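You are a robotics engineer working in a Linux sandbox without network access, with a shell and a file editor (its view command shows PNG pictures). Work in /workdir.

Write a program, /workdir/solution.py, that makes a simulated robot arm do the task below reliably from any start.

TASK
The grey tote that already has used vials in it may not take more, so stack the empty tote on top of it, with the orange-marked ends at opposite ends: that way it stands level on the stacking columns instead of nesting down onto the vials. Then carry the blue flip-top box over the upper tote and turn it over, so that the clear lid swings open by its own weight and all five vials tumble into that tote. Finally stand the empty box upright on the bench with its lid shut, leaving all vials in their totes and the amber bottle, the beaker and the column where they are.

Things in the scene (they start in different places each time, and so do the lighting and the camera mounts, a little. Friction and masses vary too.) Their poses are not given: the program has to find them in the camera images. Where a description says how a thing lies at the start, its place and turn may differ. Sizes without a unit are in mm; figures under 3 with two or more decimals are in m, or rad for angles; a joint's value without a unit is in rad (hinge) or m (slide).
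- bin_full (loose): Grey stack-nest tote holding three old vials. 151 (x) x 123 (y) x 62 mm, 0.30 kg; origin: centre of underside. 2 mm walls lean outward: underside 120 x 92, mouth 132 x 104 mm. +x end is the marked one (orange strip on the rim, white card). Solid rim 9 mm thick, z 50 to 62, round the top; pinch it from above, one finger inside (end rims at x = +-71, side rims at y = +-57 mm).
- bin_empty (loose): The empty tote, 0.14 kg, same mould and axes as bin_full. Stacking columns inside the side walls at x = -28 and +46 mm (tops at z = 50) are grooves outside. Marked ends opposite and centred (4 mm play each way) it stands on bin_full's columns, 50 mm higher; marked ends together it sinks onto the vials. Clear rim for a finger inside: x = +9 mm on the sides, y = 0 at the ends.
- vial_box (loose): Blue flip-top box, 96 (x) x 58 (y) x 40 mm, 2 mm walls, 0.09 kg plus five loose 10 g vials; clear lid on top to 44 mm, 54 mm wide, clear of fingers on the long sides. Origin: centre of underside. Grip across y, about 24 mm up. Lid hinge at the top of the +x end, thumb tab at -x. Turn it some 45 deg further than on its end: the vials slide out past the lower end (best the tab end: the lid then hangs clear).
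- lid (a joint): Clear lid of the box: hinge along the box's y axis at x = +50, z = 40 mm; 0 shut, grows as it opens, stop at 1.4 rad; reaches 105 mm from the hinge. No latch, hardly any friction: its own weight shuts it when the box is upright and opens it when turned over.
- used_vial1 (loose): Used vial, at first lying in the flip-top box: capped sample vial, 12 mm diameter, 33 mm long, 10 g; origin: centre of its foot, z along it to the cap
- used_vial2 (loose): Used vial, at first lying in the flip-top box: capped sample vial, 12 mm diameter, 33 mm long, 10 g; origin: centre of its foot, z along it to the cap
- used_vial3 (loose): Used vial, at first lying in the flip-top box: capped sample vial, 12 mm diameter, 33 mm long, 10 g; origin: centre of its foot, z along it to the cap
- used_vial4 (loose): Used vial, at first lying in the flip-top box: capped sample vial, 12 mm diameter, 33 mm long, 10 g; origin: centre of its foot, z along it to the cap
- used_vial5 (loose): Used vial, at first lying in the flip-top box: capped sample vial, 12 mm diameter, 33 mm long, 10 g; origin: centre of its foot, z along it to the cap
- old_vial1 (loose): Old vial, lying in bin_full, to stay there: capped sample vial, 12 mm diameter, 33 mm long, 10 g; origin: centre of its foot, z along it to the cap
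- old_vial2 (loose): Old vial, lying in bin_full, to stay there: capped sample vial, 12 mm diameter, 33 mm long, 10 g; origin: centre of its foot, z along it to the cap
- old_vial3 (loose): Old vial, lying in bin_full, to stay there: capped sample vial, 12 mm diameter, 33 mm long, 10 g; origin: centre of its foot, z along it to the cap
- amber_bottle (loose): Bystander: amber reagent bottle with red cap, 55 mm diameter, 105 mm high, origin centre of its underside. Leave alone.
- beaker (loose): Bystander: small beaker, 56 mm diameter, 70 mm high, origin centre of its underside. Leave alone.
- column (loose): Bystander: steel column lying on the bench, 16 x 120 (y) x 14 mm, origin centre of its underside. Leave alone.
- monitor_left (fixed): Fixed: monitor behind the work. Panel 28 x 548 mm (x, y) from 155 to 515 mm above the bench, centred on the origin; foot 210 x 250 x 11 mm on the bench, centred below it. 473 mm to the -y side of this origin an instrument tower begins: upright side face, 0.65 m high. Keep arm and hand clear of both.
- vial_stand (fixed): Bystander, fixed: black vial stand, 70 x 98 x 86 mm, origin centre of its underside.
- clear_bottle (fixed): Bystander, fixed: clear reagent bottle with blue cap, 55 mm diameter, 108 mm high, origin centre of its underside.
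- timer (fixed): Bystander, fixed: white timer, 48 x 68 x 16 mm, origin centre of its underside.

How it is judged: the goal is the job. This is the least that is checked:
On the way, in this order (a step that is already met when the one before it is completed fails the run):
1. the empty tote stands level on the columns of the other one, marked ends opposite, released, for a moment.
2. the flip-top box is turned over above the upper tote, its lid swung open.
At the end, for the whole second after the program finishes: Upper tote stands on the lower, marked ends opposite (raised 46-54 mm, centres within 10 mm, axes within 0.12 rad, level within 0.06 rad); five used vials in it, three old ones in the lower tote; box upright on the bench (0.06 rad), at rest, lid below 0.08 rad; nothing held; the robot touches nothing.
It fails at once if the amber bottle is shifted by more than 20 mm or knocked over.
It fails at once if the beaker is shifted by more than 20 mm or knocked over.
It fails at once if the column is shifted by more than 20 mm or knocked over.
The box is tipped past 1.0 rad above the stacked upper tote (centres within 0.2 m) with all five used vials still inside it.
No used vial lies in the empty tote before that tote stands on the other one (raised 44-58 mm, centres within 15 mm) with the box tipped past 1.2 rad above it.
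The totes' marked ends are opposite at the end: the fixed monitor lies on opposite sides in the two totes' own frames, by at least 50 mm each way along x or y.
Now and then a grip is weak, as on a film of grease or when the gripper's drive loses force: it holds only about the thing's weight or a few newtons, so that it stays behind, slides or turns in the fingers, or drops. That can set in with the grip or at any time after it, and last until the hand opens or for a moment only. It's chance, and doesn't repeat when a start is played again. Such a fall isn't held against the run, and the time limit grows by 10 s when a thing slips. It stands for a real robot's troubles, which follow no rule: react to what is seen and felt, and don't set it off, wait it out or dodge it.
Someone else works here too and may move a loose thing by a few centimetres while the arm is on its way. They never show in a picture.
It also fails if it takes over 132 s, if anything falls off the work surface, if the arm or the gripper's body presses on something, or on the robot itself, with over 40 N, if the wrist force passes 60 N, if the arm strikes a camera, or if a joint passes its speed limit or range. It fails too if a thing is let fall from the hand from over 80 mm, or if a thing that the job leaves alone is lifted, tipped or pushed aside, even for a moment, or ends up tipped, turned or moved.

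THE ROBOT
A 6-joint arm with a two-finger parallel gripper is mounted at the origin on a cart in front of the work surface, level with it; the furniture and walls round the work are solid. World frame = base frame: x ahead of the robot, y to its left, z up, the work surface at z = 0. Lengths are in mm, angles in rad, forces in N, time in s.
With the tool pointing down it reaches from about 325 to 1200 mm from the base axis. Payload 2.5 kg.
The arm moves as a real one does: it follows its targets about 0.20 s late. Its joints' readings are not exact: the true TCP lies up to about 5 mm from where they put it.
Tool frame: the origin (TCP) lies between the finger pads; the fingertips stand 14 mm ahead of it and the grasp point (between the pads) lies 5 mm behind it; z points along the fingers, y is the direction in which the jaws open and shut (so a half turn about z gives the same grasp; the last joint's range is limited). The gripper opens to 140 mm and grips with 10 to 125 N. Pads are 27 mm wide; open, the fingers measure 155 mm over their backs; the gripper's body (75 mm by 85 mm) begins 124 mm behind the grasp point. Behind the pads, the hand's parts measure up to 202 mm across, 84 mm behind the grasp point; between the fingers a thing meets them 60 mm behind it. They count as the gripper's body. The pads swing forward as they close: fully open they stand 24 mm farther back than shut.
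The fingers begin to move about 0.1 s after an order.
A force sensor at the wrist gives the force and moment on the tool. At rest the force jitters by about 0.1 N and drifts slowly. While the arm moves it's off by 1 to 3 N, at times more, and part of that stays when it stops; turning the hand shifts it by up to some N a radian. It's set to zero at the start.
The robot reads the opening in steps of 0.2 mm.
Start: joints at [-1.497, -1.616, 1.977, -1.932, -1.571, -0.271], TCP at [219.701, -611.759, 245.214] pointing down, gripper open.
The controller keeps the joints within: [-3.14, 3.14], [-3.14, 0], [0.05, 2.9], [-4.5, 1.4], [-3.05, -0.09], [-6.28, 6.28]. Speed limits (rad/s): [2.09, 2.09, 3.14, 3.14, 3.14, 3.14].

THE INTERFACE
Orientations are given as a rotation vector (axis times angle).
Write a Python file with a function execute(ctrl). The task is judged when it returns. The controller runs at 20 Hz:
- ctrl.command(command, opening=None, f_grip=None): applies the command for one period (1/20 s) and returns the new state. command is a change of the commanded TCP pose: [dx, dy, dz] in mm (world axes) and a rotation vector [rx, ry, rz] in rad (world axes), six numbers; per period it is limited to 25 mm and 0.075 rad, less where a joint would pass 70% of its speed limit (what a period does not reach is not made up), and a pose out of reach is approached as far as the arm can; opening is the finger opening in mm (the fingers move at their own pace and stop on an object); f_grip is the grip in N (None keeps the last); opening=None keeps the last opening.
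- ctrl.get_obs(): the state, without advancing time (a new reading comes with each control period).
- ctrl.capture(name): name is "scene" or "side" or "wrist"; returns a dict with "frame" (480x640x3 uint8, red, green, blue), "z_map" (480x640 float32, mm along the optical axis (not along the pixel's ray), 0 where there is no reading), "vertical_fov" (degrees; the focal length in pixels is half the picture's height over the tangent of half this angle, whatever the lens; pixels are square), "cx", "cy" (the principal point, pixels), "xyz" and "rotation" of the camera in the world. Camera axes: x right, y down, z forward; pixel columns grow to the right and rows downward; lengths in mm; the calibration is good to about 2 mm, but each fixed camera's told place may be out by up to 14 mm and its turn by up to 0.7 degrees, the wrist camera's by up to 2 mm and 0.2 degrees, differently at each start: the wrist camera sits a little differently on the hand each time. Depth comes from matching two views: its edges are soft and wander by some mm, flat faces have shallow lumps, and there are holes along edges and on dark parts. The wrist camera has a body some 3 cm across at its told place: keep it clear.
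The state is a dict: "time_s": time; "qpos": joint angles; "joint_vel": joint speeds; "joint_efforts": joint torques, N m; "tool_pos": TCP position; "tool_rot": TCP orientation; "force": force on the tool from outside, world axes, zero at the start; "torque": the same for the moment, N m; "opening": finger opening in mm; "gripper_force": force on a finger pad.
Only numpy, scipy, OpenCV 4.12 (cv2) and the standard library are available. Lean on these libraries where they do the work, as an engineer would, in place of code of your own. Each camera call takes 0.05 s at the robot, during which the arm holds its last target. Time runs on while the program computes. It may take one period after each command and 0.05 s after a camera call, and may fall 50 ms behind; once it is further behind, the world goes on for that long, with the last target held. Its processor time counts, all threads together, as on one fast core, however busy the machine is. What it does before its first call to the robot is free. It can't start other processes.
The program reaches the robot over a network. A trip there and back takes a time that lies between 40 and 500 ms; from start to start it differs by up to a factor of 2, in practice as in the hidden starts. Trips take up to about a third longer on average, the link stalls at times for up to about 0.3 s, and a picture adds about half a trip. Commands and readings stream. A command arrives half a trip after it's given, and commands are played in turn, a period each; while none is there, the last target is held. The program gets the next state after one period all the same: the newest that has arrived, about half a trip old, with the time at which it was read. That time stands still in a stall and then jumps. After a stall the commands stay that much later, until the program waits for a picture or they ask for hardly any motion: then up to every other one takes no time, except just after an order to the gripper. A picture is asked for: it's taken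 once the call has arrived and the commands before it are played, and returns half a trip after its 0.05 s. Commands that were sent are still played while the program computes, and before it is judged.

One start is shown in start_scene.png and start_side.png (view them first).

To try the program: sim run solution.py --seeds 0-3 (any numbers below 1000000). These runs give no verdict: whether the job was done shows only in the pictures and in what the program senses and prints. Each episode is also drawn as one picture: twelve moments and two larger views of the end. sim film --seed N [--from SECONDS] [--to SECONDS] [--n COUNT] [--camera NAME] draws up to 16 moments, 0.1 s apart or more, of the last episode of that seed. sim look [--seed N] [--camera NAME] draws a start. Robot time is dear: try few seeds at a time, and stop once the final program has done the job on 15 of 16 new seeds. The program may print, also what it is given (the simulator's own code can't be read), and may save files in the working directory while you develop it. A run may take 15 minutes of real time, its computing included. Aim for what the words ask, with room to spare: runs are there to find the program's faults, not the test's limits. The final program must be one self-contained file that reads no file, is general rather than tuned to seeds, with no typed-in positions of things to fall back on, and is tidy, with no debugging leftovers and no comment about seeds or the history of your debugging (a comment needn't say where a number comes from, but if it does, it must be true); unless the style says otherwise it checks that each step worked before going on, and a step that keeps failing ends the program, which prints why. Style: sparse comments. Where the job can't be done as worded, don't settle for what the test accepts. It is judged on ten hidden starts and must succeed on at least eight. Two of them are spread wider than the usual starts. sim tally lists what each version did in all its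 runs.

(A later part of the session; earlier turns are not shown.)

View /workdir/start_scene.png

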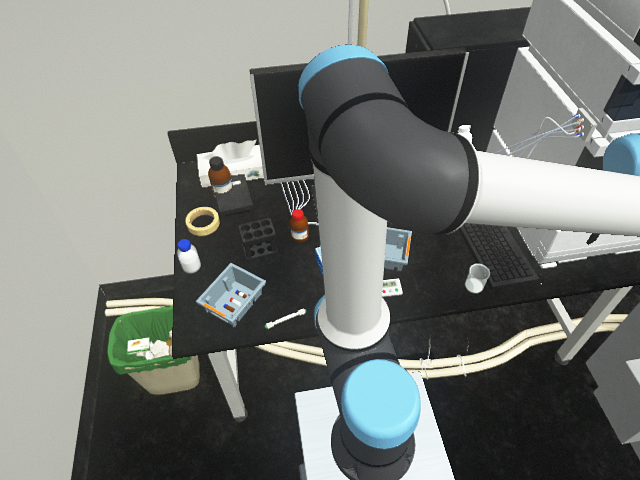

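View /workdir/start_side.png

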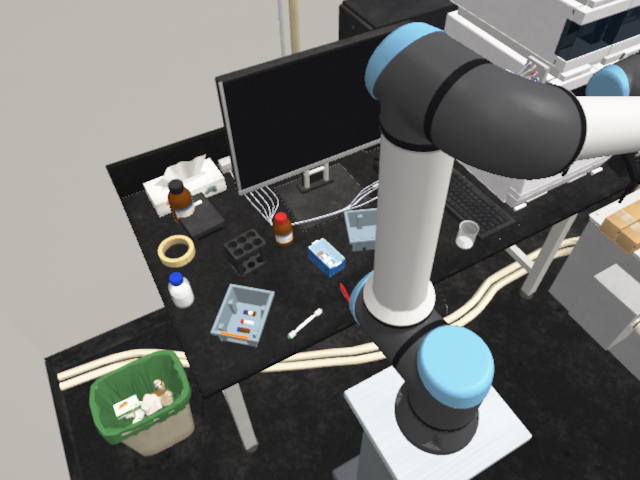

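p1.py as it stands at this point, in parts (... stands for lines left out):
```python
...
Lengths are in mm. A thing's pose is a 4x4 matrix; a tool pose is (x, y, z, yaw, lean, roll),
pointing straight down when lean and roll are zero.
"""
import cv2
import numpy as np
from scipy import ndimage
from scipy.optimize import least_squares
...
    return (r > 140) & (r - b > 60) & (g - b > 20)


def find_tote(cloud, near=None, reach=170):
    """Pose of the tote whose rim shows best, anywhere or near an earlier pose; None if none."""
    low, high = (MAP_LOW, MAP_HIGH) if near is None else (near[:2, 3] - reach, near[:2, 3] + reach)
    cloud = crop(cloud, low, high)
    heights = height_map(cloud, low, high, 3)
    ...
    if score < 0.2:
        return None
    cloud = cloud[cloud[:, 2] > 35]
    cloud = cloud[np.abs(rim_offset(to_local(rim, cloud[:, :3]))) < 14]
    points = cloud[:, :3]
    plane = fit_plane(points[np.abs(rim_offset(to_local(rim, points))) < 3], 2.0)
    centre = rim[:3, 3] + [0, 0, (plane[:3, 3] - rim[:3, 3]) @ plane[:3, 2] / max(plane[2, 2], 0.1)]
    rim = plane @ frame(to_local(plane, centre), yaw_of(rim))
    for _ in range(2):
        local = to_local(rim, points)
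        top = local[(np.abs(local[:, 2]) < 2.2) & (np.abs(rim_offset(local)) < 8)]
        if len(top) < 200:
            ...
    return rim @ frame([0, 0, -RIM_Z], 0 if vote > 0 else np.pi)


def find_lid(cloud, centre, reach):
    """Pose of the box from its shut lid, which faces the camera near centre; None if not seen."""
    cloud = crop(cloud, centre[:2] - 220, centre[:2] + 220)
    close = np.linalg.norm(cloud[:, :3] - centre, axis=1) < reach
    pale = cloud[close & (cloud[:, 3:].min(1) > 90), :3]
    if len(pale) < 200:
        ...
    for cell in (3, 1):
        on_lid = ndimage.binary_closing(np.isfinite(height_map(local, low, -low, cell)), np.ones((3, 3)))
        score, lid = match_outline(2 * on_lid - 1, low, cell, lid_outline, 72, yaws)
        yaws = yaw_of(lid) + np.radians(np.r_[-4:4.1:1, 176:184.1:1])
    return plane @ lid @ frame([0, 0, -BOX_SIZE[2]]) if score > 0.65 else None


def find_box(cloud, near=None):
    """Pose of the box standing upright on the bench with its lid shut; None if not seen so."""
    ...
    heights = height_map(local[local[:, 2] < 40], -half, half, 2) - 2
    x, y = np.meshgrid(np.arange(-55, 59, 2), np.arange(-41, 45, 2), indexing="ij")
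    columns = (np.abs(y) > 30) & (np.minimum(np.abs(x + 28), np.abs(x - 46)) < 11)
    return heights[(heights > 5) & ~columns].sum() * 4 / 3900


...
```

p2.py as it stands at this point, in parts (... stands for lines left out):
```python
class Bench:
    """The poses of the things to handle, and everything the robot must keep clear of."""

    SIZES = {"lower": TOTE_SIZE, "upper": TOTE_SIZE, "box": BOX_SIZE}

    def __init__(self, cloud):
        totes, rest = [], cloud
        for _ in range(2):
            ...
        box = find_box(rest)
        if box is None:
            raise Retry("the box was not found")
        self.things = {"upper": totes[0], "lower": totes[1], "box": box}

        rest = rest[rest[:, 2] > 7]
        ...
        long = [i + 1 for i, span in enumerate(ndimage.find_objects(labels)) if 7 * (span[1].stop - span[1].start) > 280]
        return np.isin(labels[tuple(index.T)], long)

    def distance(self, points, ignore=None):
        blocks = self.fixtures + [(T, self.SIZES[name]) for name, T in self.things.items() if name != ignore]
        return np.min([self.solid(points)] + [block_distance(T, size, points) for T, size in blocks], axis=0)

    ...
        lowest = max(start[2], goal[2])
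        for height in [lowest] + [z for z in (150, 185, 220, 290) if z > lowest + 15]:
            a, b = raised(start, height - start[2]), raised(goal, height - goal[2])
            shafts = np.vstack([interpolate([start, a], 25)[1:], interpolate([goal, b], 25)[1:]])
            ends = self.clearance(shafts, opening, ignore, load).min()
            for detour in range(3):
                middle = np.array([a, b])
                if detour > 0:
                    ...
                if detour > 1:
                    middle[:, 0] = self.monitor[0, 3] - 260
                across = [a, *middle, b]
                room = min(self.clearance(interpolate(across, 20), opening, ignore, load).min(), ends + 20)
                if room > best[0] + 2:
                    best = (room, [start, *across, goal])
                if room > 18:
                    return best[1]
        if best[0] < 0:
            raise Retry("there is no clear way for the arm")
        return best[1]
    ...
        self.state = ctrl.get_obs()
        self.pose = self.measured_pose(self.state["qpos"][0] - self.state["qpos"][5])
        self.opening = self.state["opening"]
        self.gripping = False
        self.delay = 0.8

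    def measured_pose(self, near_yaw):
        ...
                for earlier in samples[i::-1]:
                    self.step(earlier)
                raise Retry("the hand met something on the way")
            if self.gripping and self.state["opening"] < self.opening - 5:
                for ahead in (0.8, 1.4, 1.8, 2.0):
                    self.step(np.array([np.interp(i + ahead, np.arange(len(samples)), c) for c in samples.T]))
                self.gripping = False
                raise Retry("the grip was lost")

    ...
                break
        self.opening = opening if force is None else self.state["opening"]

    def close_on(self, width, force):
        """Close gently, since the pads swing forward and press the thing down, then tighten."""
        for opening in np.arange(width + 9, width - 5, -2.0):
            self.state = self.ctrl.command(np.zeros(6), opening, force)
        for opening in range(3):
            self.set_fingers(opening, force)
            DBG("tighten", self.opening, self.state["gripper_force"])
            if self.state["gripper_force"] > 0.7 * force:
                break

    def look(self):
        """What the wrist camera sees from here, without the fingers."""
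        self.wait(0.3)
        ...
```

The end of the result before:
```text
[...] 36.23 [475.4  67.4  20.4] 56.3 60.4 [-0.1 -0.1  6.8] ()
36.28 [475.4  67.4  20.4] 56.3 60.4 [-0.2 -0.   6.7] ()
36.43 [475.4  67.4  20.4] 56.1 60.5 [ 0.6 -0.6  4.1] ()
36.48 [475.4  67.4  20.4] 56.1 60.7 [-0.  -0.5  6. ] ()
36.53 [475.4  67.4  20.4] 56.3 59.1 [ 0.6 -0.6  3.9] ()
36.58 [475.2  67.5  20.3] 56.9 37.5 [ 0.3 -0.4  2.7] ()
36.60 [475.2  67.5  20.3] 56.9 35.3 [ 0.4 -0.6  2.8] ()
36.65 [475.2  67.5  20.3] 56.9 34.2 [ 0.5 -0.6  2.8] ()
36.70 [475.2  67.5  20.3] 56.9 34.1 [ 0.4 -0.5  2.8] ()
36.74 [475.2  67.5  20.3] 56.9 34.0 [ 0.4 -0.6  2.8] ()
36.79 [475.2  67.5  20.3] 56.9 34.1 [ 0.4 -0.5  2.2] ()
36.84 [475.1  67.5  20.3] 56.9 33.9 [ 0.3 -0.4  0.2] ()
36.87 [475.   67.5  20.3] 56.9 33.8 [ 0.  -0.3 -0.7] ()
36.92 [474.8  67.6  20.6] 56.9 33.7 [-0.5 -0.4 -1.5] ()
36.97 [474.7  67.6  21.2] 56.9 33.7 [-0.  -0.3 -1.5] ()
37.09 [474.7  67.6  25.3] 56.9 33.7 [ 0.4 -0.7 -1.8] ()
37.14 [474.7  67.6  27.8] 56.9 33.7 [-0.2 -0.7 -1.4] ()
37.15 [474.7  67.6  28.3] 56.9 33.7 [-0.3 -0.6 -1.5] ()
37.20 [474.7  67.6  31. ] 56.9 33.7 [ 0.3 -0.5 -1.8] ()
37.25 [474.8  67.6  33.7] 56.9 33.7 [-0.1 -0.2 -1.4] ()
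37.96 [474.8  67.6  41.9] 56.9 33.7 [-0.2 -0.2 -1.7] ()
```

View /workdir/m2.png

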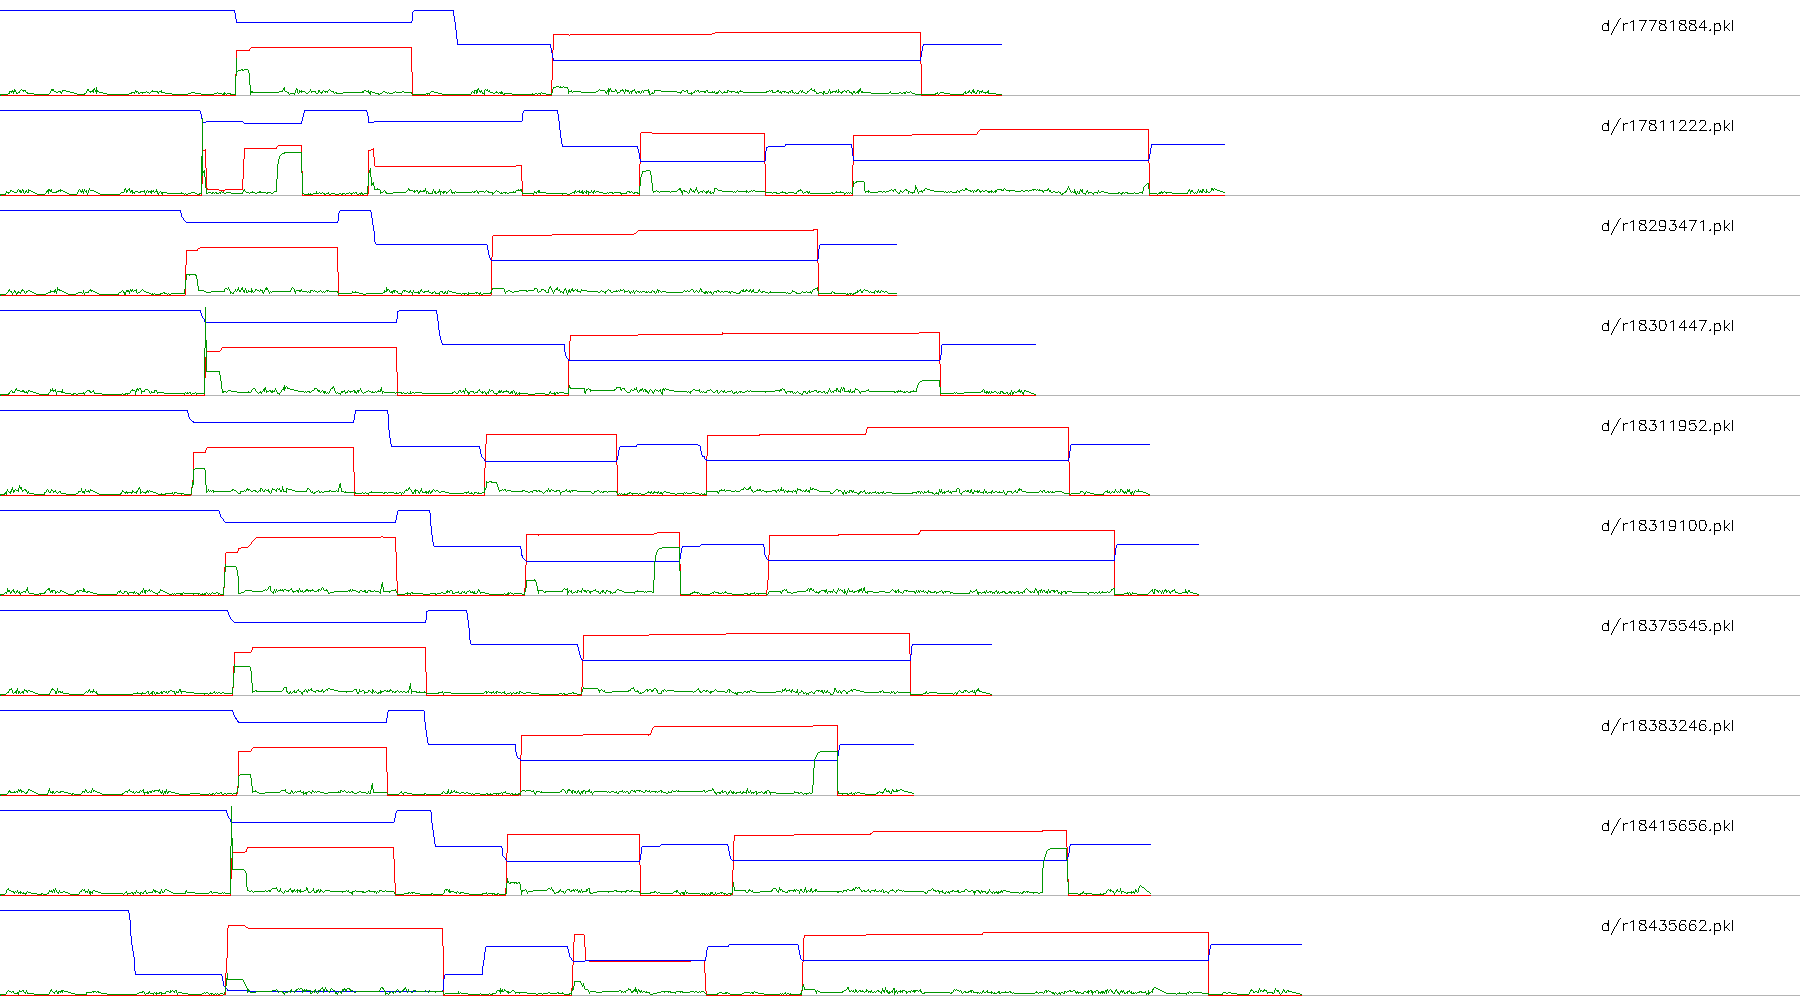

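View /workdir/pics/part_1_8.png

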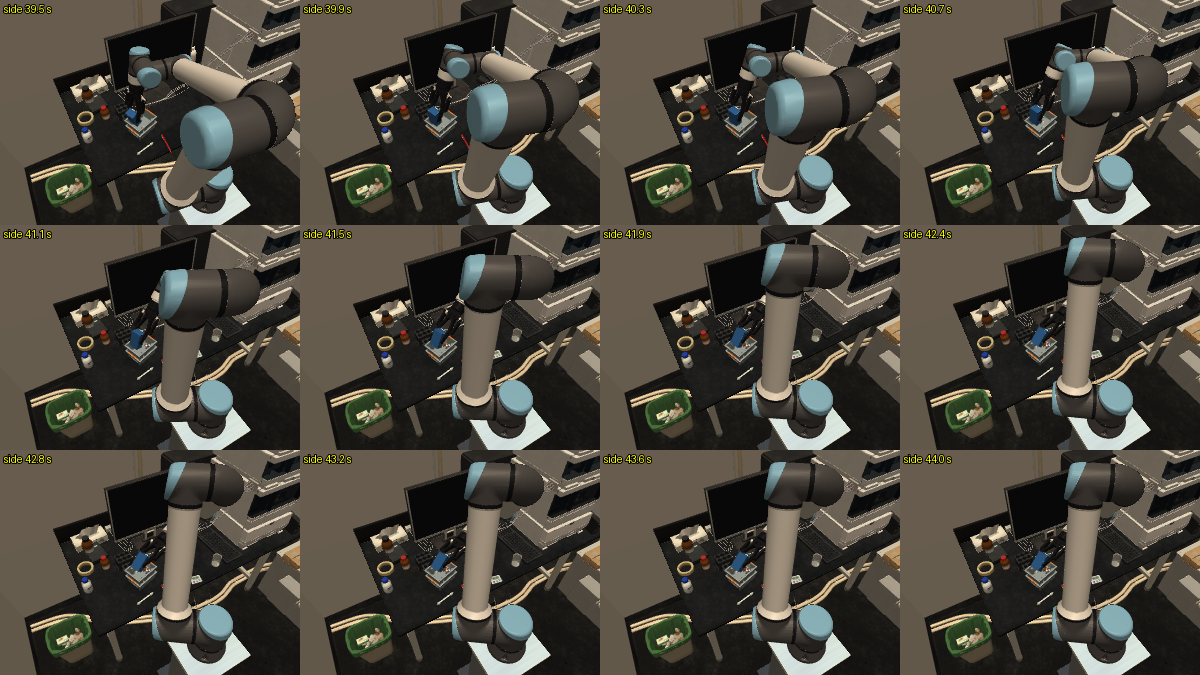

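```bash
cd /workdir; cat > p3.py <<'E'


# ---------------------------------------------------------------- the job

class Grip:
    """Where the tool sits in a thing's frame, and how the fingers take it there."""

    def __init__(self, point, yaw, lean, width, opening, force, bonus=0.0):
        self.tool = tool_frame([*point, yaw, lean, 0]) @ frame([0, 0, 5 + pad_setback(width)])
        self.lean, self.width, self.opening, self.force, self.bonus = lean, width, opening, force, bonus


# A grip across the whole tote is balanced; pinching one rim needs less room.
TOTE_GRIPS = [Grip((0, 0, 57), yaw, 0, 123, 140, 40, 14) for yaw in (0, np.pi)] + [
    Grip((x, y, 65), yaw + flip, 0, 9, 34, 70, 3 - yaw) for flip in (0, np.pi)
    for x, y, yaw in ((9, RIM_Y, 0), (9, -RIM_Y, 0), (RIM_X, 0, np.pi / 2), (-RIM_X, 0, np.pi / 2))]
# To pour, the hand starts leaning over the hinge, so that it ends no lower than level.
POUR_GRIPS = [Grip((3, 0, 27), np.pi, -lean, 58, 84, 60) for lean in np.radians([54, 62, 46, 70])]
SHIFT_GRIPS = [Grip((0, 0, 29), yaw, lean, 58, 80, 60, 4 - 10 * abs(lean))
               for yaw in (0, np.pi) for lean in (0, 0.35, -0.35)]
CARRY_TIP = np.radians(48)
# Tip of the box in degrees, and its pouring lip's offset from the centre of the tote's mouth.
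POUR_PROFILE = np.array([(48, -10, 38), (75, -10, 18), (90, -10, 5), (102, -8, -3),
                         (115, 8, -3), (126, 20, -2), (142, 20, 8)])
HOVER = 52.0
TRIES = 4


def pour_path(tote, yaw, in_hand, count):
    """Tool frames that roll the box over its tab-end lip, low in the tote's mouth."""
    tips, xs, zs = POUR_PROFILE.T
    mouth = frame(tote[:3, 3] + [0, 0, RIM_Z], yaw)
    lips = [frame([np.interp(tip, tips, xs), 0, np.interp(tip, tips, zs)], 0, -np.radians(tip))
            for tip in np.linspace(tips[0], tips[-1], count)]
    return mouth @ np.array(lips) @ frame(-BOX_LIP) @ np.linalg.inv(in_hand)


def resting(pose):
    return levelled(pose) if tilt_of(pose) < 0.04 else pose


class Job:
    def __init__(self, ctrl):
        self.arm = Arm(ctrl)
        self.bench = None
        self.held = self.grip = self.in_hand = self.taken_from = self.missing = None
        self.scans = 0

    def say(self, text):
        print(f"{self.arm.state['time_s']:6.1f} s  {text}")

    def run(self):
        for step in (self.survey, self.stack_totes, self.empty_box, self.stand_box, self.check_totes):
            for attempt in range(1, TRIES + 1):
                try:
                    if attempt > 1:
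                        self.recover()
                    step()
                    break
                except Retry as trouble:
                    self.say(f"{step.__name__}: {trouble}")
                    if attempt == TRIES:
                        raise GiveUp(f"{step.__name__} keeps failing: {trouble}")

    # -- moving and looking

    def load(self):
        return block_balls(SIZES[self.held], self.in_hand) if self.held else None

    def travel(self, goal):
        lean = min(self.grip.lean + CARRY_TIP, 0) if self.held == BOX else 0
        route = self.bench.route(self.arm.pose, goal, self.arm.opening, self.held, self.load(), lean)
        self.arm.move(route, *((240, 1.1) if self.held else ()))

    def roomiest(self, frames):
        """The first of these tool frames with ample room, else the best, as a tool pose."""
        poses = self.arm.unwound(np.array(frames))
        rooms = self.bench.clearance(poses, self.arm.opening, self.held, self.load())
        return poses[np.argmax(np.minimum(rooms, 15))]

    def look_down_on(self, name):
        spot = self.bench.things[name][:3, 3] + [0, 0, 160]
        self.travel(self.roomiest([tool_frame([*spot, self.arm.pose[3] + turn, 0, 0]) @ frame([-70, 18, 0])
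                                   for turn in (0, 0.8, -0.8, 1.6, -1.6, 3.1)]))
        return self.arm.look()

    def scan(self):
        x = (490, 440, 530)[self.scans % 3]
        self.scans += 1
        clouds = []
        for y in sorted((-210, 80, 350), reverse=bool(self.arm.pose[1] > 80)):
            view = np.array([x, y, 320, -np.pi / 2, 0, 0])
            if self.bench:
                self.travel(self.arm.unwound(tool_frame(view)))
            else:
                self.arm.move([view], speed=400)
            clouds.append(crop(self.arm.look(), MAP_LOW, MAP_HIGH))
        return np.vstack(clouds)

    def locate(self, name, cloud):
        near = self.bench.things[name]
        cloud = self.bench.without_others(name, crop(cloud, near[:2, 3] - 200, near[:2, 3] + 200))
        pose = find_box(cloud, near) if name == BOX else find_tote(cloud, near)
        if pose is None or np.linalg.norm(pose[:2, 3] - near[:2, 3]) > 90:
            self.missing = name
            raise Retry(f"lost sight of the {name}")
        self.bench.things[name] = pose
        DBG("locate", name, pose, difference(near, pose))
        return pose

    # -- handling

    def grip_room(self, name, poses, grip):
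        """Least room on the way down to a grip, for each of the thing's poses."""
        tool = self.arm.unwound(poses @ grip.tool)
        shaft = np.stack([raised(tool, dz) for dz in (0, 25, HOVER, 110)])
        return self.bench.clearance(shaft, grip.opening, name).min(0)

    def choose_grip(self, name, grips, goal=None):
        pose = self.bench.things[name]
        poses = np.array([pose] if goal is None else [pose, goal])
        rooms = np.array([self.grip_room(name, poses, grip).min() for grip in grips])
        DBG("rooms", rooms)
        if rooms.max() < -2:
            raise Retry(f"there is no room to grip the {name}")
        turns = [abs(self.arm.unwound(pose @ grip.tool)[3] - self.arm.pose[3]) for grip in grips]
        liking = np.array([grip.bonus + 2 - turn / 3 for grip, turn in zip(grips, turns)])
        return grips[np.argmax(np.minimum(rooms, 12) + liking * (rooms > 4))]

    def pick(self, name, grips, goal=None):
        """Take a thing with the best of these grips, aiming again if it has been moved."""
        arm, things = self.arm, self.bench.things
        for _ in range(TRIES):
            grip, expected = self.choose_grip(name, grips, goal), things[name]
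            if abs(arm.opening - grip.opening) > 1:
                if self.bench.clearance(arm.pose, grip.opening) < 5:
                    arm.move([raised(arm.pose, 40)])
                arm.set_fingers(grip.opening)
            self.travel(raised(arm.unwound(resting(expected) @ grip.tool), HOVER))
            distance, angle = difference(expected, self.locate(name, arm.look()))
            if distance < 10 and angle < 0.1:
                break
        else:
            raise Retry(f"the {name} does not stay put")
        self.grip, self.taken_from = grip, resting(things[name])
        target = tool_pose(self.taken_from @ grip.tool, arm.pose[3])
        arm.move([raised(target, HOVER - 8), target], speed=70, max_force=15)
        arm.wait(0.2)
        arm.close_on(grip.width, grip.force)
        DBG("closed", arm.opening, arm.state["gripper_force"], arm.state["force"])
        self.held, self.in_hand = name, np.linalg.inv(grip.tool)
        if not arm.holds():
            raise Retry(f"the fingers missed the {name}")
        arm.move([raised(target, 22)], speed=80)
        self.measure_held(arm.look())
        self.require_firm_grip()

    def measure_held(self, cloud):
        """Update how the held thing sits in the hand."""
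        tool = tool_frame(self.arm.pose)
        expected = tool @ self.in_hand
        around = cloud[block_distance(expected, SIZES[self.held], cloud[:, :3]) < 40]
        around = self.bench.without_others(self.held, around)
        around[:, :3] = to_local(expected, around[:, :3])
        if self.held == BOX:
            offset = find_lid(around, np.array([0, 0, BOX_SIZE[2]]), expected_yaw=0.0)
        else:
            offset = find_tote(around, np.eye(4))
        if offset is None or not self.arm.holds():
            raise Retry(f"the {self.held} is not where it was gripped")
        self.in_hand = self.in_hand @ offset
        self.bench.things[self.held] = tool @ self.in_hand
        DBG("held", offset, self.arm.state["gripper_force"])

    def require_firm_grip(self):
        distance, angle = difference(np.eye(4), self.in_hand @ self.grip.tool)
        if distance > 9 or angle > 0.14:
            raise Retry(f"the {self.held} slipped in the fingers")
        if self.arm.state["gripper_force"] < 0.75 * self.grip.force:
            raise Retry(f"the grip on the {self.held} has lost force")

    def above(self, pose, height):
        return raised(self.arm.unwound(pose @ np.linalg.inv(self.in_hand)), height)

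    def set_down(self, target):
        """Lower the tool to target, the last stretch slowly, and let go."""
        arm = self.arm
        if arm.pose[2] > target[2] + 18:
            arm.move([raised(target, 15)], speed=120)
        arm.move([target], speed=25, max_force=15)
        arm.settle()
        DBG("down", arm.state["force"])
        self.let_go()

    def let_go(self):
        self.arm.set_fingers(self.grip.opening)
        self.bench.things[self.held], self.held = tool_frame(self.arm.pose) @ self.in_hand, None
        self.arm.move([raised(self.arm.pose, HOVER)], speed=150)

    def stand_on_bench(self, place):
        """Carry the held thing to a place and set it down, however it now sits in the fingers."""
        arm = self.arm
        over = raised(arm.unwound(place @ self.grip.tool), HOVER)
        if np.linalg.norm(over[:2] - arm.pose[:2]) > 5:
            self.travel(over)
        cloud = arm.look()
        ground = crop(cloud, place[:2, 3] - 90, place[:2, 3] + 90)[:, 2]
        ground = ground[np.abs(ground) < 8]
        level = np.median(ground) if len(ground) > 200 and place[2, 3] < 8 else place[2, 3]
        try:
            self.measure_held(cloud)
            lowest = to_world(tool_frame(arm.pose), self.load()[:, :3])[:, 2].min()
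        except Retry:
            lowest = arm.pose[2] - np.linalg.norm(self.load()[:, :3], axis=1).max() - 5
        DBG("stand", level, lowest)
        self.set_down(raised(arm.pose, min(level + 2 - lowest, 0)))

    def recover(self):
        """After trouble: put back what is still held, and find what has strayed."""
        name, things = self.held, self.bench.things
        if name:
            if self.arm.holds():
                self.stand_on_bench(self.taken_from)
            else:
                self.let_go()
            things[name] = frame([*things[name][:2, 3], 0], yaw_of(things[name]))
            with contextlib.suppress(Retry):
                self.locate(name, self.arm.look())
        if self.missing:
            cloud = self.bench.without_others(self.missing, self.scan())
            pose = find_box(cloud) if self.missing == BOX else find_tote(cloud)
            DBG("refound", pose)
            if pose is None:
                raise Retry(f"the {self.missing} is not standing anywhere in view")
            things[self.missing], self.missing = pose, None

    # -- steps

    def survey(self):
        self.bench = Bench(self.scan())
        self.say("found both totes and the box")

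    def seat(self):
        return levelled(self.bench.things[LOWER]) @ frame([0, 0, STACK_RISE], np.pi)

    def stacked(self, play):
        seat, upper = self.seat(), self.bench.things[UPPER]
        distance, angle = difference(seat, upper)
        return distance < play and angle < 0.08 and tilt_of(upper) < 0.035 and abs(upper[2, 3] - seat[2, 3]) < 4

    def stack_totes(self):
        if not self.stacked(play=7):
            self.pick(UPPER, TOTE_GRIPS, self.seat())
            # Stop short of the lower tote, so that one picture shows it beside the held one.
            over = tool_frame(self.above(self.seat(), 45))
            self.travel(self.roomiest([over @ frame([x, y, -z]) for z in (0, 50)
                                       for x, y in ((-95, 0), (-40, 125), (-40, -140))]))
            cloud = self.arm.look()
            self.measure_held(cloud)
            self.locate(LOWER, cloud)
            self.travel(self.above(self.seat(), 35))
            self.set_down(self.above(self.seat(), 1.5))
            self.locate(UPPER, self.arm.look())
            if not self.stacked(play=7):
                raise Retry("the tote does not stand on the columns")
        self.say("the totes are stacked")

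    def plan_pours(self):
        """The grips that leave most room for pouring, each with its best direction."""
        tote = self.bench.things[UPPER]
        turns = np.radians(np.arange(0, 360, 5))
        spin = np.array([frame(tote[:3, 3], turn) @ frame(-tote[:3, 3]) for turn in turns])
        plans = []
        for grip in POUR_GRIPS:
            paths = tool_pose(spin[:, None] @ pour_path(tote, yaw_of(tote), np.linalg.inv(grip.tool), 10))
            rooms = self.bench.clearance(paths, grip.width, BOX).min(1)
            lengthwise = np.abs(np.cos(turns)) * (rooms > 8)
            best = np.argmax(np.minimum(rooms, 18) + 5 * lengthwise)
            plans.append((min(rooms[best], 14), grip, yaw_of(tote) + turns[best]))
        most = max(room for room, _, _ in plans)
        DBG("pours", np.array([(r, np.degrees(wrap(y))) for r, _, y in plans]).ravel())
        if most < -4:
            raise GiveUp("there is no room to turn the box over above the totes")
        return {grip: yaw for room, grip, yaw in plans if room > most - 3}

    def shift_box(self, pours):
        """Stand the box where, and turned so that, a leaning hand can take it."""
        bench, box = self.bench, self.bench.things[BOX]
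        spots = bench.free_spots(BOX, 68)
        if not len(spots):
            raise GiveUp("there is no free place for the box")
        places = np.array([frame(spot, yaw) for spot in spots[::len(spots) // 30 + 1]
                           for yaw in np.radians(np.r_[30:151:15, -150:-29:15])])
        centres, yaws = places[:, :3, 3], np.array([yaw_of(place) for place in places])
        way = sum(np.linalg.norm(centres - T[:3, 3], axis=1) for T in (box, bench.things[UPPER]))
        merits = np.max([3 * np.minimum(self.grip_room(BOX, places, grip), 17) - 2 * np.abs(wrap(yaws - yaw))
                         for grip, yaw in list(pours.items())[:2]], axis=0)
        merits += np.minimum(bench.distance(centres, BOX), 100) / 5 - way / 100 - np.abs(wrap(yaws - yaw_of(box)))
        best = np.argsort(-merits)[:20]
        self.pick(BOX, SHIFT_GRIPS)
        merits = merits[best] + 5 * np.minimum(self.grip_room(BOX, places[best], self.grip), 10)
        DBG("staging", places[best[np.argmax(merits)]])
        self.stand_on_bench(places[best[np.argmax(merits)]])
        self.say("turned the box for the pouring grip")

    def empty_box(self):
        arm, things = self.arm, self.bench.things
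        pours = self.plan_pours()
        if max(self.grip_room(BOX, things[BOX], grip) for grip in pours) < 6:
            self.shift_box(pours)
        self.pick(BOX, list(pours))
        yaw = pours[self.grip]
        self.travel(raised(arm.unwound(pour_path(things[UPPER], yaw, self.in_hand, 2)[0] @ frame([-35, 0, 0])), 25))
        cloud = arm.look()
        self.measure_held(cloud)
        self.require_firm_grip()
        tote = self.locate(UPPER, cloud)
        path = tool_pose(pour_path(tote, yaw, self.in_hand, 32), arm.pose[3])
        if self.bench.clearance(path, arm.opening, BOX).min() < -10:
            raise Retry("the way is no longer clear for pouring")
        arm.move(path[:13], 120, 0.9)
        for _ in range(3):
            arm.move(path[13:], 120, 0.45)
            arm.wait(0.4)
            cloud, tool = arm.look(), tool_frame(arm.pose)
            cloud = cloud[cloud[:, 2] > tote[2, 3] + RIM_Z + 4]
            swing, remains = inspect_pour(cloud, tool @ self.in_hand, to_world(tool, CAMERA)[0])
            DBG("inspect", swing, remains)
            emptied = swing > 0.5 and remains < 0.03
            arm.move(raised(path[:1:-1] if emptied else path[:14:-1], 18), 200, 1.0)
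            if emptied:
                self.say("the lid swung open and the box is empty")
                return
        arm.move(raised(path[14::-1], 18), 200, 1.0)
        raise Retry("the box does not empty")

    def stand_box(self):
        if self.held:
            self.stand_on_bench(self.taken_from)
            self.locate(BOX, self.arm.look())
        box = self.bench.things[BOX]
        if tilt_of(box) > 0.05 or abs(box[2, 3]) > 8:
            self.shift_box(self.plan_pours())
            self.locate(BOX, self.arm.look())
            raise Retry("the box did not stand level with its lid shut")
        self.say("the box stands on the bench, lid shut")

    def check_totes(self):
        cloud = self.look_down_on(UPPER)
        vials = vial_load(cloud, self.locate(UPPER, cloud))
        if not self.stacked(play=18):
            raise Retry("the upper tote has left its seat")
        if vials < 4.4:
            raise Retry(f"only about {vials:.1f} vials show in the upper tote")
        self.say(f"about {vials:.1f} vials by volume lie in the upper tote")


def execute(ctrl):
    job = Job(ctrl)
    try:
        job.run()
        job.say("done")
    except GiveUp as reason:
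        job.say(f"stopped: {reason}")
        if job.held and job.arm.holds():
            with contextlib.suppress(Retry):
                job.stand_on_bench(job.taken_from)
E
python3 - <<'E'
from ed import *
rep('p1.py','import cv2\n','import contextlib\n\nimport cv2\n','BOX_LIP =','LOWER, UPPER, BOX = "full tote", "empty tote", "box"\nSIZES = {LOWER: TOTE_SIZE, UPPER: TOTE_SIZE, BOX: BOX_SIZE}\nBOX_LIP =',
'def find_tote(cloud, near=None, reach=170)','def find_tote(cloud, near=None)','(near[:2, 3] - reach, near[:2, 3] + reach)','(near[:2, 3] - 150, near[:2, 3] + 150)',
'def find_lid(cloud, centre, reach):','def find_lid(cloud, centre, expected_yaw=None):','axis=1) < reach','axis=1) < 45',
'''176:184.1:1])
''','''176:184.1:1])
        if expected_yaw is not None:
            yaws = yaws[np.cos(yaws - expected_yaw) >= 0]
''','* 4 / 3900','* 4 / 4600',
'''    plane = fit_plane(points[np.abs(rim_offset(to_local(rim, points))) < 3], 2.0)
''','''    crest = points[np.abs(rim_offset(to_local(rim, points))) < 3]
    if len(crest) < 200:
        return None
    plane = fit_plane(crest, 2.0)
''','''    for _ in range(2):
        local = to_local(rim, points)''','''    for _ in range(2 if tilt_of(rim) < 0.1 else 4):
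        local = to_local(rim, points)''','''cloud[:, :3]))) < 14]''','''cloud[:, :3]))) < 25]''')
rep('p2.py','''    SIZES = {"lower": TOTE_SIZE, "upper": TOTE_SIZE, "box": BOX_SIZE}

''','','{"upper": totes[0], "lower": totes[1], "box": box}','{UPPER: totes[0], LOWER: totes[1], BOX: box}','self.SIZES','SIZES',
'''    def distance(self, points, ignore=None):''','''    def without_others(self, name, cloud):
        for other, T in self.things.items():
            if other != name:
                cloud = cloud[block_distance(T, SIZES[other], cloud[:, :3]) > 5]
        return cloud

    def distance(self, points, ignore=None):''',
'''            shafts = np.vstack([interpolate([start, a], 25)[1:], interpolate([goal, b], 25)[1:]])
            ends = self.clearance(shafts, opening, ignore, load).min()
''','''            shafts = [self.clearance(interpolate(leg, 25), opening, ignore, load) for leg in ([start, a], [goal, b])]
            if any(rooms.min() < min(rooms[0], 0) - 8 for rooms in shafts):
                break
''','min(self.clearance(interpolate(across, 20), opening, ignore, load).min(), ends + 20)','self.clearance(interpolate(across, 20), opening, ignore, load).min()',
'if best[0] < 0:','if best[0] < -4:',
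'''        self.gripping = False
        self.delay''','''        self.held_width = None
        self.delay''','''            if self.gripping and self.state["opening"] < self.opening - 5:''','''            if self.held_width and not self.holds():''',
'''                self.gripping = False
                raise''','''                raise''',
'''        self.gripping = False
        heard''','''        self.held_width = None
        heard''')
between('p2.py','    def close_on','    def look','''    def close_on(self, width, force):
        """Close gently, since the pads swing forward and press the thing down."""
        for opening in np.arange(width + 9, width - 5, -2.0):
            self.state = self.ctrl.command(np.zeros(6), opening, force)
        self.set_fingers(0, force)
        self.held_width = width

    def holds(self):
        return self.held_width is not None and abs(self.state["opening"] - self.held_width) < 5

''')
E
sh mk.sh; cat > t3.py <<'E'
import dev
from dev import *
from t1 import cl
import glob
L=[]
dev.DBG=lambda *a:L.append(a)
f=sorted(glob.glob('d/b*.pkl'))[1]
log,S=pickle.load(open(f,'rb'));c=crop(np.vstack([cl(s) for s in S[:3]]),MAP_LOW,MAP_HIGH)
class C: get_obs=lambda s:S[2]['obs']
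j=Job(C());j.bench=b=Bench(c)
for x in (650,610,570,500,380):
    r=[]
    for y in range(340,-400,-90):
        b.things[LOWER]=frame([x,y,0],1.57);b.things[UPPER]=j.seat()
        try:j.plan_pours()
        except GiveUp: pass
        r.append('%3d %3d %3d %3d'%tuple(L[-1][1][::2]))
    print(x,' |'.join(r))
E
python3 t3.py; sim run dev.py --seeds 11-16 > o.txt; grep -v -E "locate|closed|drawn" o.txt; sim tally | tail -2
```

```text
650  14  14  14  14 | 14  14  14  14 |  4   4   4   4 |  3   3  -2   3 |  0   3  -3   3 | -9 -16  -3   2 |-22 -14  -2  -2 |-27  -2 -24   4 |-28   4 -53 -19
610  14  14  14  14 | 14  14  14  14 | 14  14  12  14 | 14  14  14  14 | 14  14  14  14 | 14   9  14   7 |  7   5   8  14 |  2   7  -5   9 |-12   7 -16  -6
570  14  14  14  14 | 14  14  14  14 | 14  14  14  14 | 14  14  14  14 | 14  14  14  14 | 14  14  14  14 | 14  14  14  14 |  7   6   7  12 |  6   7   4  -3
500  14  14  14  14 | 14  14  14  14 | 14  14  14  14 | 14  14  14  14 | 14  14  14  14 | 14  14  14  14 | 14  14  14  14 | 14  14  14  14 | 14  14  14  14
380  14  14  14  14 | 14  14  14  14 | 14  14  14  14 | 14  14  14  14 | 14  14  14  14 | 14  14  14  14 | 14  14  14  14 | 14  14  14  14 | 14  14  14  14
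seed 11: stopped at 22.32 s: the force at the wrist passed 60 N (22.32 s, 1.02 s of it while the program computed)
  peaks (forces smoothed over 0.04 s; joint_speed as a share of its limit): {'wrist_N': 60.3, 'joint_speed': 0.37}
  printed:
       6.3 s  found both totes and the box
       #6.3 rooms [15.  15.  29.7  7.  12.4 33.8 29.7  7.  12.4 33.8]
       #14.2 held [ 0.1 -0.1 -1.5  0.   0.1 -0.2] 47.21
       #17.4 held [-0.   0.5  0.5  0.5  0.  -0. ] 47.22
    saved d/r18745714.pkl
seed 12: stopped at 132.01 s: out of time (132.01 s, 2.04 s of it while the program computed)
  peaks (forces smoothed over 0.04 s; joint_speed as a share of its limit): {'wrist_N': 14.78, 'joint_speed': 0.47}
  printed:
    Traceback (most recent call last):
      File "/workdir/dev.py", line 995, in execute
        try: _ex(r)
             ~~~^^^
      File "/workdir/dev.py", line 968, in execute
        job.run()
        ~~~~~~~^^
      File "/workdir/dev.py", line 665, in run
        step()
        ~~~~^^
      File "/workdir/dev.py", line 920, in empty_box
        self.travel(raised(arm.unwound(pour_path(things[UPPER], yaw, self.in_hand, 2)[0] @ frame([-35, 0, 0])), 25))
        ~~~~~~~~~~~^^^^^^^^^^^^^^^^^^^^^^^^^^^^^^^^^^^^^^^^^^^^^^^^^^^^^^^^^^^^^^^^^^^^^^^^^^^^^^^^^^^^^^^^^^^^^^^^^
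      File "/workdir/dev.py", line 680, in travel
        self.arm.move(route, *((240, 1.1) if self.held else ()))
        ~~~~~~~~~~~~~^^^^^^^^^^^^^^^^^^^^^^^^^^^^^^^^^^^^^^^^^^^
      File "/workdir/dev.py", line 560, in move
        self.step(pose)
        ~~~~~~~~~^^^^^^
      File "/workdir/dev.py", line 539, in step
        self.state = self.ctrl.command(np.r_[pose[:3] - self.pose[:3], Rotation.from_matrix(turn).as_rotvec()])
                     ~~~~~~~~~~~~~~~~~^^^^^^^^^^^^^^^^^^^^^^^^^^^^^^^^^^^^^^^^^^^^^^^^^^^^^^^^^^^^^^^^^^^^^^^^^
      File "/workdir/dev.py", line 989, in command
        o=s.c.command(*a);s.log.append((o,a));return o
    Over: ended
    
    During handling of the above exception, another exception occurred:
    
    Traceback (most recent call last):
      File "/workdir/dev.py", line 997, in execute
        n='d/r%d.pkl'%(time.time()*1000%1e8);print('saved',n);pickle.dump((r.log,r.shots),open(n,'wb'))
                                                              ~~~~~~~~~~~^^^^^^^^^^^^^^^^^^^^^^^^^^^^^^
    OSError: [Errno 27] File too large
       6.3 s  found both totes and the box
       #6.3 rooms [33.2 33.2 34.  33.4 33.7 33.6 34.  33.4 33.7 33.6]
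       #14.1 held [ 0.6  1.1 -0.7 -0.1  0.1  0.1] 24.94
      14.1 s  stack_totes: the grip on the empty tote has lost force
       #15.0 held [ 0.  -0.1  0.3 -0.   0.  -0. ] 24.94
       #15.0 stand 0.62 22.18
       #17.0 down [-0.3  0.2 -1.1]
       #19.1 rooms [33.2 33.2 32.7 33.4 33.7 33.6 32.7 33.4 33.7 33.6]
       #24.5 held [ 0.5  1.1 -1.2 -0.1  0.2  0.1] 47.24
       #29.1 held [-0.1  0.1  1.   0.1 -0.   0. ] 47.25
       #32.2 down [ 0.3  0.7 -0.7]
      34.3 s  the totes are stacked
       #34.3 pours [  14.   30.   14.   60.   14.   30.   14. -110.]
       #34.3 rooms [45.6 18.1 48.1 45.6 48.1 18.1]
       #42.5 held [-1.1 -0.1 -0.9  1.  -0.3  0. ] 60.1
       #42.5 staging [470. 120.   0.  45.   0.   0.]
       #44.7 held [-0.1 -0.1  0.2 -0.  -0.   0.1] 60.11
       #44.7 stand 0.93 50.94
       #47.0 down [-0.4  0.4 -1.5]
      48.2 s  turned the box for the pouring grip
       #48.2 rooms [ 37.6   3.6  46.8 -33.4]
       #54.9 held [-0.5 -0.9 -0.5  0.  -0.3 -0.3] 59.95
       #59.2 held [ 0.2  0.   0.2 -0.  -0.   0. ] 60.11
       #64.8 inspect -0.55 0.18
       #70.4 inspect -0.59 0.0
       #76.2 inspect -0.59 0.0
      78.9 s  empty_box: the box does not empty
       #83.1 held [-0.8  0.   1.5  1.   1.1  0.2] 64.83
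       #83.1 stand -1.1 50.63
       #85.2 down [-0.6  0.2 -1.1]
       #87.3 pours [  14.    29.8   14.    59.8   14.    24.8   14.  -110.2]
       #87.3 rooms [ 31.9  -2.   46.8 -37.5]
       #92.8 held [-0.5 -0.9 -0.5  1.  -0.3 -0.2] 59.94
       #97.0 held [-0.8  0.8  0.3 -0.   0.  -0. ] 60.06
       #102.6 inspect -0.59 0.0
       #108.3 inspect -0.59 0.0
       #114.0 inspect -0.6 0.0
     116.7 s  empty_box: the box does not empty
       #121.0 held [ 1.2 -0.9  0.4 -0.  -0.1  0.1] 60.92
       #121.0 stand -1.08 49.93
       #123.1 down [-0.4  0.3 -1.2]
       #125.2 pours [  14.    29.6   14.  -115.4   14.    24.6   14.  -110.4]
       #125.2 rooms [ 29.9  -3.5  45.8 -40. ]
       #130.6 held [-0.5 -1.  -0.5  1.  -0.4 -0.3] 59.94
    saved d/r18911401.pkl
seed 13: ran (90.1 s, 2.34 s of it while the program computed)
  peaks (forces smoothed over 0.04 s; joint_speed as a share of its limit): {'wrist_N': 56.46, 'joint_speed': 0.5}; upsets: ['bin_empty was moved 32 mm at 9.0 s']
  printed:
       6.3 s  found both totes and the box
       #6.3 rooms [ 8.6  8.6 33.9  8.  34.   4.9 32.7  8.  34.   4.9]
       #10.1 rooms [ 8.6  8.6 33.9  8.  34.   7.  32.7  8.  34.   7. ]
       #15.8 held [ 0.5  0.1 -1.4 -0.   0.5 -0.2] 47.22
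       #19.0 held [ 1.2  0.2  0.3  0.3 -0.   0. ] 47.2
       #25.8 down [-5.3  2.8 53.5]
      27.9 s  stack_totes: the tote does not stand on the columns
       #27.9 rooms [ 7.   7.   7.  20.9  6.6  8.4  7.  20.9  6.6  8.4]
       #34.8 held [ 1.3 -1.9 -1.  -0.   0.   0. ] 47.17
       #38.2 held [-1.6 -0.1  0.2 -0.  -0.  -0.1] 47.27
      38.2 s  stack_totes: lost sight of the full tote
       #41.6 held [ 0.5  0.1  2.2  0.1 -0.   0.1] 47.25
       #41.6 stand 52.53 71.71
       #44.2 down [ 0.3 -0.3 -1.6]
       #53.8 refound [ 764.1  262.2  -24.8 -152.8   -0.2   -0.2]
       #53.8 rooms [ -1.9  -1.9  -1.2 -27.  -70.2  -6.1  -1.2 -40.8 -70.2 -33.6]
       #62.9 held [ 0.8  4.2 -3.2 -0.4 -0.1  2.8] 67.16
       #69.4 held [-2.2  0.9  0.1 -0.1  0.1  0. ] 67.15
      69.4 s  stack_totes: lost sight of the full tote
       #75.1 held [ 2.  -0.8  0.3  0.  -0.1  0. ] 67.17
       #75.1 stand 52.73 66.04
       #76.4 down [ 0.3  0.6 -1.4]
       #88.3 refound None
      88.3 s  stack_totes: the full tote is not standing anywhere in view
      88.3 s  stopped: stack_totes keeps failing: the full tote is not standing anywhere in view
    saved d/r18841841.pkl
seed 14: ran (67.95 s, 1.68 s of it while the program computed)
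  peaks (forces smoothed over 0.04 s; joint_speed as a share of its limit): {'wrist_N': 15.86, 'joint_speed': 0.5}
  printed:
       6.1 s  found both totes and the box
       #6.1 rooms [22.5 22.5 33.4 23.1 33.5 33.8 33.4 23.1 33.5 33. ]
       #14.5 held [ 0.3 -0.7 -1.4 -0.2  0.1 -0.4] 47.34
       #18.5 held [ 1.3 -1.1  0.3  0.9 -0.  -0.1] 47.33
       #21.7 down [ 0.   0.9 -1.6]
      23.6 s  the totes are stacked
       #23.6 pours [ 14.  103.8  14.  113.8  14.   98.8  14.  113.8]
       #23.6 rooms [28.8 26.3 19.4 28.8 19.4 26.3]
       #30.1 held [ 0.2 -0.2 -1.7  1.   0.1 -0.2] 60.08
       #30.1 staging [ 510. -160.    0.  120.    0.    0.]
       #32.2 held [ 0.3 -0.4  0.8  0.  -0.  -0.1] 60.09
       #32.2 stand 0.8 50.9
       #34.3 down [ 0.1  0.3 -1.8]
      35.6 s  turned the box for the pouring grip
       #35.6 rooms [ 22.4   6.4  23.8 -72.9]
       #44.7 held [-0.  -0.7 -0.9 -0.   0.1 -0.5] 59.96
       #48.3 held [-1.1  1.   1.1  0.   0.3  0. ] 60.17
       #53.8 inspect 0.93 0.0
      56.0 s  the lid swung open and the box is empty
       #59.2 held [ 1.  -1.   1.1  0.   0.1  0.1] 61.59
       #59.2 stand 0.0 51.99
       #61.3 down [ 0.3 -0.1 -1.3]
      63.4 s  the box stands on the bench, lid shut
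      66.4 s  about 4.9 vials by volume lie in the upper tote
      66.4 s  done
    saved d/r18816964.pkl
seed 15: stopped at 132.01 s: out of time (132.01 s, 1.79 s of it while the program computed)
  peaks (forces smoothed over 0.04 s; joint_speed as a share of its limit): {'wrist_N': 14.66, 'joint_speed': 0.49}
  printed:
       6.6 s  found both totes and the box
       #6.6 rooms [16.2 21.7 12.1 25.2 12.4 34.  17.8 25.2 12.4 34. ]
       #16.0 held [-0.2  2.7 -1.3 -0.  -0.3  0.3] 47.32
       #20.7 held [-0.1  0.2  1.1  0.1  0.   0. ] 47.36
       #24.0 down [ 0.5  0.2 -1.3]
      26.4 s  the totes are stacked
       #26.4 pours [14.  51.3 14.  46.3 14.  51.3 14.  51.3]
       #26.4 rooms [73.6 60.5 61.5 73.6 61.5 60.5]
       #35.1 held [ 2.1  1.1 -0.9  2.  -0.2 -0.2] 60.1
       #35.1 staging [430. 260.   0.  60.   0.   0.]
       #37.0 held [-0.8  0.1  0.1  0.   0.   0. ] 60.1
       #37.0 stand 1.91 50.96
       #39.3 down [-0.4 -0.1 -1.4]
      40.8 s  turned the box for the pouring grip
       #40.8 rooms [23.9 12.9 35.7  3.8]
       #50.5 held [-0.5 -1.6 -0.8  3.  -0.5 -0.2] 59.97
       #53.7 held [-0.   0.9  0.3 -1.   0.2  0.1] 60.11
       #59.4 inspect -0.55 0.11
       #65.3 inspect -0.59 0.0
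       #71.3 inspect -0.59 0.0
      74.1 s  empty_box: the box does not empty
       #77.3 held [-0.  -1.3  2.3 -0.   0.1 -0. ] 61.07
       #77.3 stand -0.95 51.77
       #79.6 down [-0.  -0.1 -1.5]
       #82.0 pours [14.  51.5 14.  51.5 14.  51.5 14.  51.5]
       #82.0 rooms [17.1  4.5 29.5 -4.9]
       #87.9 held [-1.4 -1.3 -0.6  2.  -0.5  0. ] 59.96
       #91.1 held [-0.2  1.   0.1 -1.   0.3 -0.2] 60.06
       #96.8 inspect -0.6 0.0
       #102.8 inspect -0.6 0.0
       #108.8 inspect -0.6 0.0
     111.6 s  empty_box: the box does not empty
       #114.7 held [ 0.3 -1.3  0.9  1.  -0.3  0. ] 60.97
       #114.7 stand -0.93 49.95
       #117.0 down [-0.   0.  -1.2]
       #119.5 pours [14.  51.5 14.  51.5 14.  51.5 14.  51.5]
       #119.5 rooms [13.2  0.6 25.9 -9.3]
       #125.7 held [-0.5 -1.6 -0.7  3.  -0.5 -0.2] 48.2
       #128.9 held [-1.   1.   0.2 -1.   0.3  0.1] 48.15
    saved d/r18945464.pkl
seed 16: stopped at 142.01 s: out of time (142.01 s, 1.95 s of it while the program computed)
  peaks (forces smoothed over 0.04 s; joint_speed as a share of its limit): {'wrist_N': 16.3, 'joint_speed': 0.5}; upsets: ['bin_empty was moved 20 mm at 8.3 s']
  printed:
    Traceback (most recent call last):
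      File "/workdir/dev.py", line 995, in execute
        try: _ex(r)
             ~~~^^^
      File "/workdir/dev.py", line 968, in execute
        job.run()
        ~~~~~~~^^
      File "/workdir/dev.py", line 664, in run
        self.recover()
        ~~~~~~~~~~~~^^
      File "/workdir/dev.py", line 830, in recover
        self.stand_on_bench(self.taken_from)
        ~~~~~~~~~~~~~~~~~~~^^^^^^^^^^^^^^^^^
      File "/workdir/dev.py", line 812, in stand_on_bench
        self.travel(over)
        ~~~~~~~~~~~^^^^^^
      File "/workdir/dev.py", line 680, in travel
        self.arm.move(route, *((240, 1.1) if self.held else ()))
        ~~~~~~~~~~~~~^^^^^^^^^^^^^^^^^^^^^^^^^^^^^^^^^^^^^^^^^^^
      File "/workdir/dev.py", line 560, in move
        self.step(pose)
        ~~~~~~~~~^^^^^^
      File "/workdir/dev.py", line 539, in step
        self.state = self.ctrl.command(np.r_[pose[:3] - self.pose[:3], Rotation.from_matrix(turn).as_rotvec()])
                     ~~~~~~~~~~~~~~~~~^^^^^^^^^^^^^^^^^^^^^^^^^^^^^^^^^^^^^^^^^^^^^^^^^^^^^^^^^^^^^^^^^^^^^^^^^
      File "/workdir/dev.py", line 989, in command
        o=s.c.command(*a);s.log.append((o,a));return o
    Over: ended
    
    During handling of the above exception, another exception occurred:
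    
    Traceback (most recent call last):
      File "/workdir/dev.py", line 997, in execute
        n='d/r%d.pkl'%(time.time()*1000%1e8);print('saved',n);pickle.dump((r.log,r.shots),open(n,'wb'))
                                                              ~~~~~~~~~~~^^^^^^^^^^^^^^^^^^^^^^^^^^^^^^
    OSError: [Errno 27] File too large
       6.1 s  found both totes and the box
       #6.1 rooms [33.3 20.5 33.8 33.6 34.1 10.7 33.8 33.6 34.1 10.7]
       #9.4 rooms [33.3 20.5 33.8 33.6 34.1 10.7 33.8 33.6 34.1 10.7]
       #14.7 held [ 0.1 -1.2 -1.3 -0.1 -0.  -0.4] 47.23
       #18.4 held [ 0.7 -0.6  0.3  0.  -0.   0. ] 47.22
       #21.6 down [ 0.1  0.1 -1.3]
      23.6 s  the totes are stacked
       #23.6 pours [ 14.   54.3  14.   54.3  14.   19.3  14.  -80.7]
       #23.6 rooms [21.9 22.4 23.1 21.9 23.1 22.4]
       #31.0 held [ 0.3  0.1 -1.   1.  -0.3 -0.3] 60.07
       #31.0 staging [510. -80.   0. 120.   0.   0.]
       #34.0 held [ 1.1  0.2  0.4 -0.  -0.   0.1] 28.84
       #34.0 stand 1.01 51.05
       #36.2 down [-0.2  0.7 -1.3]
      37.4 s  turned the box for the pouring grip
       #37.4 rooms [ 24.6  24.7  25.4 -24.5]
       #46.7 held [ 0.1 -0.9 -0.7 -0.   0.1 -0.3] 59.88
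       #50.0 held [ 0.2 -0.   0.   0.   0.1  0.1] 59.99
       #55.5 inspect -0.54 0.19
       #61.1 inspect -0.59 0.0
       #66.7 inspect -0.59 0.0
      69.4 s  empty_box: the box does not empty
       #72.5 held [ 0.1 -0.1  0.8  1.   0.2  0. ] 61.02
       #72.5 stand -0.58 50.65
       #74.6 down [-0.2 -0.4 -0.5]
       #76.6 pours [ 14.   53.8  14.   53.8  14.   18.8  14.  -81.2]
       #76.6 rooms [ 21.   21.4  21.1 -28.1]
       #82.0 held [ 0.1 -0.9 -0.6  1.   0.1 -0.2] 59.93
       #85.5 held [ 0.1  0.8  0.1 -0.   0.2 -0. ] 60.02
       #91.0 inspect -0.6 0.0
       #96.7 inspect -0.6 0.0
       #102.3 inspect -0.6 0.0
     105.0 s  empty_box: the box does not empty
       #108.2 held [ 0.3 -0.9  0.6 -0.  -0.2  0. ] 60.84
       #108.2 stand -0.6 50.84
       #110.3 down [-0.1 -0.2 -0.6]
       #112.3 pours [ 14.   53.9  14.   53.9  14.   18.9  14.  -81.1]
       #112.3 rooms [ 18.8  19.   19.3 -25.2]
       #117.8 held [ 0.8 -0.7 -2.1  1.  -1.8  0. ] 65.39
       #121.0 held [-0.8  1.  -0.1  0.   0.2  0.1] 65.52
       #126.5 inspect -0.59 0.0
       #132.1 inspect -0.59 0.0
       #137.7 inspect -0.59 0.0
     140.4 s  empty_box: the box does not empty
    saved d/r19032196.pkl
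6 run
version 6, dev.py: 6 runs, on seeds 11-16; peak wrist force 60 N, highest fall 96 mm, largest shift of a thing to be left alone 1 mm
The program as it stands hasn't run.
```

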